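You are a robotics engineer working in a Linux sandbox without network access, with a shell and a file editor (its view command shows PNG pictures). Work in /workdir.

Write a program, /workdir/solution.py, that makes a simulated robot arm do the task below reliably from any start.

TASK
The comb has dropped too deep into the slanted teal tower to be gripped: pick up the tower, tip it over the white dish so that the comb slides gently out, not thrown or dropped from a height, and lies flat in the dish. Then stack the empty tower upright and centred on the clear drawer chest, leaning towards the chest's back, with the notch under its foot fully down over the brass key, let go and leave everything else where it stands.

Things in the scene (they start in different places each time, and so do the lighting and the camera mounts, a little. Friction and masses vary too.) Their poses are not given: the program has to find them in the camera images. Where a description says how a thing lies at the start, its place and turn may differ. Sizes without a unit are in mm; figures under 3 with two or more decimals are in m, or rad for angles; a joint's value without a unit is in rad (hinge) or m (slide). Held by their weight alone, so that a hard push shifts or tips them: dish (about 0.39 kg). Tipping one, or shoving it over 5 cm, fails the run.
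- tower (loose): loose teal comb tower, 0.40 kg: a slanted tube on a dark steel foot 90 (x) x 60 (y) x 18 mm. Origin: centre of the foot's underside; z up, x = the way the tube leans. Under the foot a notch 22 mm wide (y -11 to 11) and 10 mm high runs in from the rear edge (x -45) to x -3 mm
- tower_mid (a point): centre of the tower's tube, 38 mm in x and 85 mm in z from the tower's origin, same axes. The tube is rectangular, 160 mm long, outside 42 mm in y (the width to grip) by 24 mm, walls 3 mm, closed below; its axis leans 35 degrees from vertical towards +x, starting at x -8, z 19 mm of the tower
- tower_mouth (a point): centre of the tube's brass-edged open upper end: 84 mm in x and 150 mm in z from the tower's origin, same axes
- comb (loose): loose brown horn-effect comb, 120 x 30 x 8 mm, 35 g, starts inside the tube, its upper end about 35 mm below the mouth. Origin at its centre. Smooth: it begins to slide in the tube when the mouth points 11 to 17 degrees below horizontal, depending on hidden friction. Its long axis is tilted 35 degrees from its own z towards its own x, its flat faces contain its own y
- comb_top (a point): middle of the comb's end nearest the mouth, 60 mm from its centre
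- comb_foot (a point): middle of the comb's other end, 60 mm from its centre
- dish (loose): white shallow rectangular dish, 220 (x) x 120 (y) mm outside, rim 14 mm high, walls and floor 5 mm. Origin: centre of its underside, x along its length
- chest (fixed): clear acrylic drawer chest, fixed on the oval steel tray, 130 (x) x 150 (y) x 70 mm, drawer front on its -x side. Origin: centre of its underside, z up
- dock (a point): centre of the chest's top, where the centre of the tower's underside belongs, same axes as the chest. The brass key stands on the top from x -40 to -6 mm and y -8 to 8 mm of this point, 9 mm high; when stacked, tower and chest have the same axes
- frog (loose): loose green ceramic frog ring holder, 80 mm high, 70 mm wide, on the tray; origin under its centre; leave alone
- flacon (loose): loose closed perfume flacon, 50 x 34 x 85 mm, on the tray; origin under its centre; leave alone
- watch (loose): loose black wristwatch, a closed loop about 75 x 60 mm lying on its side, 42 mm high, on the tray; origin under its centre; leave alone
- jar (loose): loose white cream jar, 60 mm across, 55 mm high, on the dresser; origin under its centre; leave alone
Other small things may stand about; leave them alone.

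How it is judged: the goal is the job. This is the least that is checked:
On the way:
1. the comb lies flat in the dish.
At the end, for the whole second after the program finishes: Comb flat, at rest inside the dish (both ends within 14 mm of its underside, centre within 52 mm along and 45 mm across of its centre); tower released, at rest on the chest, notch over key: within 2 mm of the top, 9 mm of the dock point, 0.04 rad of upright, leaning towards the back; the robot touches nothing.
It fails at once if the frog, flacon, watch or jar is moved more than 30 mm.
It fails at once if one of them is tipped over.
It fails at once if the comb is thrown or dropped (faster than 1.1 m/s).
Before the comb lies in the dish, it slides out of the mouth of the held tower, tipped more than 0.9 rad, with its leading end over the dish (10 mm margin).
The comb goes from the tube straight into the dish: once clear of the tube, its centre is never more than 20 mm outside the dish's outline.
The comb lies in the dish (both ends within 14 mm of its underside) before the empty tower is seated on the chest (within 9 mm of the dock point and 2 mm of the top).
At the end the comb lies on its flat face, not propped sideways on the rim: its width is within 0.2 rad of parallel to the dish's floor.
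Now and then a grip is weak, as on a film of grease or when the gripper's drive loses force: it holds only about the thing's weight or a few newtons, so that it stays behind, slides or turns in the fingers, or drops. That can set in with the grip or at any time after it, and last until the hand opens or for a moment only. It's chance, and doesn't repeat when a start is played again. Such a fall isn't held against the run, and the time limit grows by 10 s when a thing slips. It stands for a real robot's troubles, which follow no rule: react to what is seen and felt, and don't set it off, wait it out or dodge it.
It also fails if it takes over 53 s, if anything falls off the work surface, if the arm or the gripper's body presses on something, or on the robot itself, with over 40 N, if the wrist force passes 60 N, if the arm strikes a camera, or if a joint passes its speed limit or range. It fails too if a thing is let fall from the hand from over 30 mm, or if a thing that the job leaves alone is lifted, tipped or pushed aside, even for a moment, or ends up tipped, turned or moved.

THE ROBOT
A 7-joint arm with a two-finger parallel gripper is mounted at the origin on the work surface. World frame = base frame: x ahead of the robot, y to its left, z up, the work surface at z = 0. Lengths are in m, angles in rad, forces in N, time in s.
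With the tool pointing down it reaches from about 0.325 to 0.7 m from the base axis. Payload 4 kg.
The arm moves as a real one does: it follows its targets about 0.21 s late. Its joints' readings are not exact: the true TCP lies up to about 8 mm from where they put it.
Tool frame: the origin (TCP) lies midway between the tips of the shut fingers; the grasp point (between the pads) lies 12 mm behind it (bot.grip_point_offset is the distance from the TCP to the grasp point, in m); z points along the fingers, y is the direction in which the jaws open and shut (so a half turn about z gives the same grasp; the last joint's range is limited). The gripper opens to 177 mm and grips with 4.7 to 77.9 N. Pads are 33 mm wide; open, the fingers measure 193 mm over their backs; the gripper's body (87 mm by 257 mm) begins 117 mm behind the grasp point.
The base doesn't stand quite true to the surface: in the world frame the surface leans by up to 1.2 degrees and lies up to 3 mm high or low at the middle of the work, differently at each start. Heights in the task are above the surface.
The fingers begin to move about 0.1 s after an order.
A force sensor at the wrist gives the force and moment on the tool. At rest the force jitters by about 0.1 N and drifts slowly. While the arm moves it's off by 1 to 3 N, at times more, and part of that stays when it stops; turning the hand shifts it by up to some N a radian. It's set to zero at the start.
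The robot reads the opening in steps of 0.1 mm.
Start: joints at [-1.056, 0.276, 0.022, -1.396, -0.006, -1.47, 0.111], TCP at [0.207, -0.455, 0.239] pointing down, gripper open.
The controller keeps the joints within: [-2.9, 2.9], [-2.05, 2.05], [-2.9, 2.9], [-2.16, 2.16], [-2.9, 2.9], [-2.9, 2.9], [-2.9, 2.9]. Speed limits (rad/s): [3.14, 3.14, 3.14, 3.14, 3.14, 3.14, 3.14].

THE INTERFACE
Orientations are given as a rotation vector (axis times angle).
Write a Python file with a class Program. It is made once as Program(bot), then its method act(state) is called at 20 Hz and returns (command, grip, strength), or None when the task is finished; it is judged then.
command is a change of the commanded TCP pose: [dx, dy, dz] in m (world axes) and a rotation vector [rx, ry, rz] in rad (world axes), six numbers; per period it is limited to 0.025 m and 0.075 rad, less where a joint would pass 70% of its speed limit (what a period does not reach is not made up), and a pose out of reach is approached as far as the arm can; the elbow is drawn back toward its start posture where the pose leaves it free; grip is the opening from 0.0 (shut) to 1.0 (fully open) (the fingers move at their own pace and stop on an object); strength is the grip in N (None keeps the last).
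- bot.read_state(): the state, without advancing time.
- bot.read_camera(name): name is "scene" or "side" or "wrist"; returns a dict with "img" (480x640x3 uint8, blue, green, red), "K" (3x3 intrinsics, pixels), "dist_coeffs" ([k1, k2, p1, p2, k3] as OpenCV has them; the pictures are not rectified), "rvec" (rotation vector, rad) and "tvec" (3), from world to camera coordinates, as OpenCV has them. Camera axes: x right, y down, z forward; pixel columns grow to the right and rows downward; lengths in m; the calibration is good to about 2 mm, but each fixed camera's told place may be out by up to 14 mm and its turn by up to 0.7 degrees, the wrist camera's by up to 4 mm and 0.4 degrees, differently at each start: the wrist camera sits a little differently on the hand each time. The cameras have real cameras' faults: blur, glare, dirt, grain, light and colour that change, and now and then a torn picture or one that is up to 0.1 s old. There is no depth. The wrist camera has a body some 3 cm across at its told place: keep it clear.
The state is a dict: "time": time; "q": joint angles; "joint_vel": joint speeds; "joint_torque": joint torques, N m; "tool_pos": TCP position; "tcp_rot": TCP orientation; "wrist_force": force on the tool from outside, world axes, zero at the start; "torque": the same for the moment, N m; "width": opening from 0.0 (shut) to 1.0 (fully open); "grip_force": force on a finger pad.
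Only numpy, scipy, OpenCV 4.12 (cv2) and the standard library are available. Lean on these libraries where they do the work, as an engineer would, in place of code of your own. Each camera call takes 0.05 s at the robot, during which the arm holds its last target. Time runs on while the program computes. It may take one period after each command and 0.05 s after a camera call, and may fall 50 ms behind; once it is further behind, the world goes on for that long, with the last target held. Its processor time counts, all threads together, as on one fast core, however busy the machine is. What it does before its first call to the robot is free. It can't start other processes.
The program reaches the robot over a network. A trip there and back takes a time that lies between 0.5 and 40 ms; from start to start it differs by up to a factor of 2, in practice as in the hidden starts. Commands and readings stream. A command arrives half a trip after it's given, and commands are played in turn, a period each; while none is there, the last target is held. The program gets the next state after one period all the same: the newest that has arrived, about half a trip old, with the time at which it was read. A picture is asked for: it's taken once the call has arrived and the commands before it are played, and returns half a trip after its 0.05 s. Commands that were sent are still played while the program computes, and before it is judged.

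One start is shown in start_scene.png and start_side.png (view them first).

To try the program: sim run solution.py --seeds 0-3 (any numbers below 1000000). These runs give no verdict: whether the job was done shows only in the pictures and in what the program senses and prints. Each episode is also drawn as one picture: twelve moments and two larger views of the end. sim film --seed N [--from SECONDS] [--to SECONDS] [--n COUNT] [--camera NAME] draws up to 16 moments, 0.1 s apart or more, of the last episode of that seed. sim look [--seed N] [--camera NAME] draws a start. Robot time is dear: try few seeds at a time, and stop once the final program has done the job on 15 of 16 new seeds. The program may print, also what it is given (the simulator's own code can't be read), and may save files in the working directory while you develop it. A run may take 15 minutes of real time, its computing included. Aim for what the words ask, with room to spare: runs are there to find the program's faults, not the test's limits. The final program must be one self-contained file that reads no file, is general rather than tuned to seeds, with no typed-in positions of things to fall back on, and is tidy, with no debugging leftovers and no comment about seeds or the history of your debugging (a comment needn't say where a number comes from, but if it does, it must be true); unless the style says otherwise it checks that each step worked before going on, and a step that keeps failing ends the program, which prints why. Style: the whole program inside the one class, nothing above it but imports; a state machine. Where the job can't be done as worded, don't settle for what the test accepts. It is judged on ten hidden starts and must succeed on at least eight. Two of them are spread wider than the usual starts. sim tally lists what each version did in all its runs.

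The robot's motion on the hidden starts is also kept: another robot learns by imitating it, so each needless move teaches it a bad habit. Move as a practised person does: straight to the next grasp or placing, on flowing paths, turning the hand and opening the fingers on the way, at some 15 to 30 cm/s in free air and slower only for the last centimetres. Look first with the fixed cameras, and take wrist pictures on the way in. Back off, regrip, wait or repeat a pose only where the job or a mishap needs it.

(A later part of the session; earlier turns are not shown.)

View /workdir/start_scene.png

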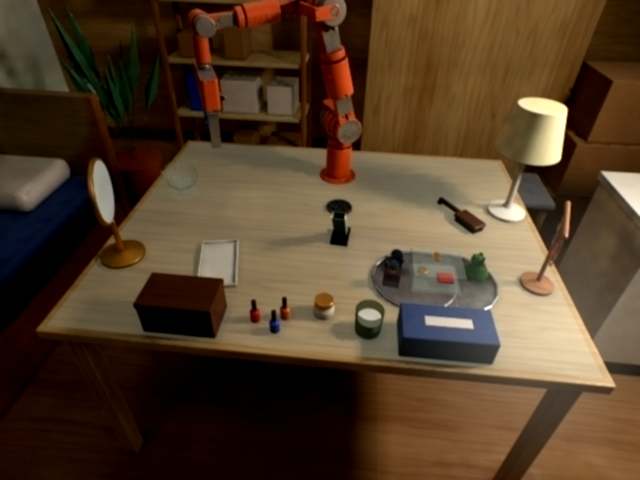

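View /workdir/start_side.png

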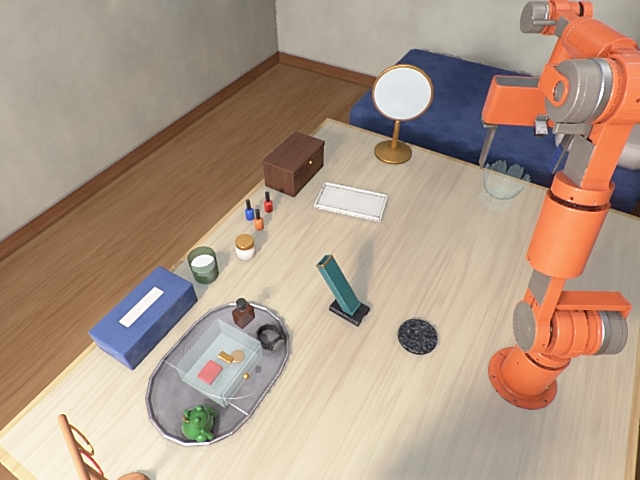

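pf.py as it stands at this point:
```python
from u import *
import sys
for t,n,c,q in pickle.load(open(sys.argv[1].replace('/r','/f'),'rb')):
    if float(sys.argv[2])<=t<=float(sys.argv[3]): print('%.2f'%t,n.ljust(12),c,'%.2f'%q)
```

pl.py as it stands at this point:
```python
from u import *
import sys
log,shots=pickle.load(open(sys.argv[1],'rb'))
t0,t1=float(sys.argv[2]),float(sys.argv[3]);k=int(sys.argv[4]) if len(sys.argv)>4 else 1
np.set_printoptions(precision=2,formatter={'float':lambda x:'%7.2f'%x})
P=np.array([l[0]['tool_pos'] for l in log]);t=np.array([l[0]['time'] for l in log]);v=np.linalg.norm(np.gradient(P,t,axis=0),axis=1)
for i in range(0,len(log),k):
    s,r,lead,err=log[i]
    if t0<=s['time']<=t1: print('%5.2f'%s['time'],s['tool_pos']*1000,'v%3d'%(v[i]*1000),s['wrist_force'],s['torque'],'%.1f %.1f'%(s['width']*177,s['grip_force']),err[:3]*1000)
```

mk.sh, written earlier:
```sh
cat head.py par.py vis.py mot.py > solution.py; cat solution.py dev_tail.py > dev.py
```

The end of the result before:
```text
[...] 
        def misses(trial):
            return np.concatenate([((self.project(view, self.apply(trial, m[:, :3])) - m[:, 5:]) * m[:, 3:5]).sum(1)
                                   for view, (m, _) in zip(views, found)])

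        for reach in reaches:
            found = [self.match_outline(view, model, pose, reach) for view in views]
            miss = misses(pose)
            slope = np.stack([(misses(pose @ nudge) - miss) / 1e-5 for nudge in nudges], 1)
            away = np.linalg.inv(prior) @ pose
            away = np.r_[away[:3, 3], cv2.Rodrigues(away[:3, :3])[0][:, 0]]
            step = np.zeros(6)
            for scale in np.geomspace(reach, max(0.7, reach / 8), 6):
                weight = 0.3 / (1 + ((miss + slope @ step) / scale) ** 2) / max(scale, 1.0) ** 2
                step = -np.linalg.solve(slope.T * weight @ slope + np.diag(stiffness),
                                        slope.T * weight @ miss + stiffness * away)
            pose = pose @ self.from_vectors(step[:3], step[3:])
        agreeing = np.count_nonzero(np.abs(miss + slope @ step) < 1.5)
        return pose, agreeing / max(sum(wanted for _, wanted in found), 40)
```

```bash
cd /workdir && python3 pf.py data/r1799221050_32239.pkl 34.0 38.0 | cut -c1-200 | head -60; cat mk.sh ed.py dev_tail.py
```

```text
34.33 hold         [ 0.0214  0.0007  0.0613  0.0054 -0.0388  0.0006] 0.89
34.69 hold         [ 0.0214  0.0007  0.0614  0.0054 -0.039   0.0004] 0.90
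34.69 rim_model    [ 0.5176 -0.217   0.0016 -0.2761 -0.0012 -0.    ] 1.00
35.04 hold         [ 0.024  -0.0003  0.0583  0.0043 -0.0383  0.0004] 0.72
35.04 rim_model    [ 0.5177 -0.2174  0.0008 -0.2733 -0.0021 -0.0028] 0.88
35.39 hold         [ 0.0271  0.0004  0.0658  0.0007 -0.0387 -0.0001] 0.41
35.39 hold         [0.0206 0.0007 0.0651 0.0025 0.042  0.0024] 0.67
35.39 rim_model    [ 0.5182 -0.2162  0.0031 -0.2705 -0.0011 -0.0009] 0.73
35.50 hold         [0.0206 0.0008 0.0652 0.0007 0.0421 0.0026] 0.67
35.50 rim_model    [ 0.518  -0.2162  0.0032 -0.2747  0.      0.0017] 0.71
35.85 hold         [0.0205 0.0008 0.0652 0.0006 0.0425 0.0028] 0.66
35.85 rim_model    [ 0.5179 -0.2161  0.0031 -0.276   0.0006  0.0058] 0.60
36.20 hold         [0.0205 0.0008 0.0654 0.0004 0.0429 0.0027] 0.61
36.56 hold         [0.0206 0.0008 0.0651 0.0009 0.0411 0.0032] 0.58
36.91 hold         [0.0205 0.0008 0.0651 0.0009 0.0415 0.0032] 0.57
37.27 hold         [0.0205 0.0008 0.065  0.0012 0.0415 0.0031] 0.58
37.62 hold         [0.0202 0.0009 0.0656 0.0001 0.0438 0.0031] 0.31
37.62 hold         [0.02   0.0009 0.0655 0.0011 0.0468 0.0036] 0.42
37.72 hold         [0.0201 0.0009 0.0657 0.0009 0.0453 0.0036] 0.40
37.72 hold         [0.0223 0.0006 0.0638 0.0045 0.0195 0.0028] 0.58
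cat solution.py dev_tail.py $1 > dev.py
s=open('solution.py').read()
def R(a,b,n=1):
    global s
    assert s.count(a)>=1,a
    assert n!=1 or s.count(a)==1,('multi',a)
    s=s.replace(a,b)
def B(a,b,new):
    global s
    i=s.index(a);j=s.index(b,i);s=s[:i]+new+s[j:]
def W(): open('solution.py','w').write(s)


import pickle, os, time as _t
np.set_printoptions(suppress=True,linewidth=150,precision=4)
_P=Program
INJECT=None
class _Bot:
    def __init__(s,b,o): s.b=b;s.o=o;s.grip_point_offset=b.grip_point_offset
    def read_state(s): return s.b.read_state()
    def read_camera(s,n):
        r=s.b.read_camera(n);o=s.o
        o.shots.append(dict(name=n,shot=r,state=o.state,**{k:getattr(o,k,None) for k in('hold','tower','dish','dock','mount')}));return r
class Program(_P):
    def __init__(s,bot):
        s.shots=[];s.log=[];s.fits=[];_P.__init__(s,_Bot(bot,s))
    def fit(s,model,*a,**k):
        r=_P.fit(s,model,*a,**k)
        n=[k for k in('side_on_model','tower_model','chest_model','rim_model','dish_outline') if getattr(s,k) is model][0]
        s.fits.append((s.state['time'],n,s.coordinates(r[0]),r[1]));return r
    def fit_hold(s,*a,**k):
        r=_P.fit_hold(s,*a,**k);s.fits[-1]=(s.state['time'],'hold',s.coordinates(np.linalg.inv(r[0])),r[1]);return r
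    def plan(s):
        _P.plan(s);print('   plan tilt %.0f skew %.2f'%(-np.degrees(s.coordinates(s.grasp)[4]),s.skew),*[s.coordinates(x)[[0,1,3]].round(2) for x in(s.tower,s.dish,s.dock)])
    def lower(s,*a):
        yield from _P.lower(s,*a);print('   touch',s.coordinates(np.linalg.inv(s.dock)@s.hand@s.hold))
    def dump(s):
        n='data/r%d_%d.pkl'%(_t.time(),os.getpid());pickle.dump((s.log,s.shots if len(s.shots)<66 else s.shots[:3]+s.shots[-62:]),open(n,'wb'));pickle.dump(s.fits,open(n.replace('/r','/f'),'wb'));print('saved',n)
        c=s.dish_floor[s.comb_seen]
        if len(c): print('   comb cells',len(c),'x',c[:,0].min().round(3),c[:,0].max().round(3),'y',c[:,1].min().round(3),c[:,1].max().round(3))
        print('   final',s.coordinates(np.linalg.inv(s.dock)@s.tower),'fits',{k:(sum(f[1]==k for f in s.fits),round(float(min([f[3] for f in s.fits if f[1]==k]+[1])),2)) for k in('tower_model','hold','rim_model','chest_model')})
    def act(s,st):
        if getattr(s,'fake',0) and st['width']<.26: st=dict(st,grip_force=65.)
        try: r=_P.act(s,st)
        except Exception:
            s.dump();raise
        if INJECT and r: r=INJECT(s,st,r)
        s.log.append((st,r,s.lead.copy(),s.error.copy()))
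        if r is None or (st['time']>50 and not hasattr(s,'dd')): s.dd=1;s.dump()
        return r
```

```bash
cd /workdir && python3 pl.py data/r1799221050_32239.pkl 34.3 36.0 2 | cut -c1-220; cat sh.py; python3 sh.py data/r1799221050_32239.pkl 34.3 36.3 6
```

View /workdir/pics/t.png

```text
34.33 [ 405.39   23.21   77.55] v126 [  -0.00    1.20   -5.82] [   0.22   -0.13   -0.00] 41.6 64.9 [  -1.14   -1.18    3.41]
34.49 [ 404.42    1.34   87.57] v147 [  -0.65    0.18   -4.24] [   0.04   -0.16    0.00] 41.6 64.9 [  -1.14   -1.18    3.41]
34.59 [ 402.56  -14.06   90.29] v193 [  -1.73    0.70   -4.06] [   0.24   -0.27   -0.00] 41.6 64.9 [  -1.14   -1.18    3.41]
34.69 [ 399.31  -36.51   91.85] v242 [  -0.28    1.19   -4.36] [   0.15   -0.37   -0.00] 41.6 64.9 [  -1.14   -1.18    3.41]
34.84 [ 393.91  -73.35   93.51] v221 [  -1.37   -1.66   -4.01] [  -0.33   -0.54    0.10] 41.6 64.9 [  -1.14   -1.18    3.41]
34.94 [ 390.56  -92.84   94.58] v202 [  -1.19    0.28   -3.86] [   0.12   -0.66    0.02] 41.6 64.9 [  -1.14   -1.18    3.41]
35.04 [ 387.24 -115.76   95.71] v253 [  -1.65    0.79   -3.01] [   0.07   -0.44    0.02] 41.7 41.3 [  -1.14   -1.18    3.41]
35.19 [ 381.75 -152.35   96.66] v208 [  -2.04   -1.99   -3.79] [  -0.49   -0.80    0.20] 41.6 65.0 [  -1.14   -1.18    3.41]
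35.29 [ 378.25 -169.73   97.06] v167 [  -1.05   -0.18   -3.72] [  -0.14   -1.04    0.07] 41.6 65.0 [  -1.14   -1.18    3.41]
35.39 [ 374.92 -183.82   95.61] v118 [  -0.41    0.30   -4.49] [  -0.23   -1.18    0.10] 41.6 65.0 [  -1.14   -1.18    3.41]
35.60 [ 368.90 -195.42   88.25] v 40 [  -1.01    0.50   -4.44] [  -0.23   -1.53    0.11] 41.6 65.0 [  -1.14   -1.18    3.41]
35.70 [ 366.94 -196.61   85.74] v 35 [  -1.86    0.67   -3.25] [  -0.17   -1.55    0.08] 41.6 65.0 [  -1.14   -1.18    3.41]
35.80 [ 365.02 -196.93   82.00] v 44 [  -0.63    0.94   -4.16] [  -0.20   -1.72    0.07] 41.6 65.0 [  -1.14   -1.18    3.41]
35.95 [ 362.82 -196.69   76.07] v 32 [  -1.28   -0.51   -5.04] [  -0.22   -1.99    0.08] 41.6 65.0 [  -1.14   -1.18    3.41]
from u import *
import sys
log,shots=pickle.load(open(sys.argv[1],'rb'))
t0,t1=float(sys.argv[2]),float(sys.argv[3]);n=int(sys.argv[4]) if len(sys.argv)>4 else 16
S=[s for s in shots if t0<=s['state']['time']<=t1]
S=[S[i] for i in np.unique(np.linspace(0,len(S)-1,n).round().astype(int))]
im=[cv2.putText(cv2.resize(s['shot']['img'],(480,360),interpolation=cv2.INTER_AREA),'%.2f'%s['state']['time'],(5,22),0,.7,(255,0,255),2) for s in S]
while len(im)%4: im.append(im[0]*0)
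cv2.imwrite('pics/t.png',np.vstack([np.hstack(im[i:i+4]) for i in range(0,len(im),4)]))
```

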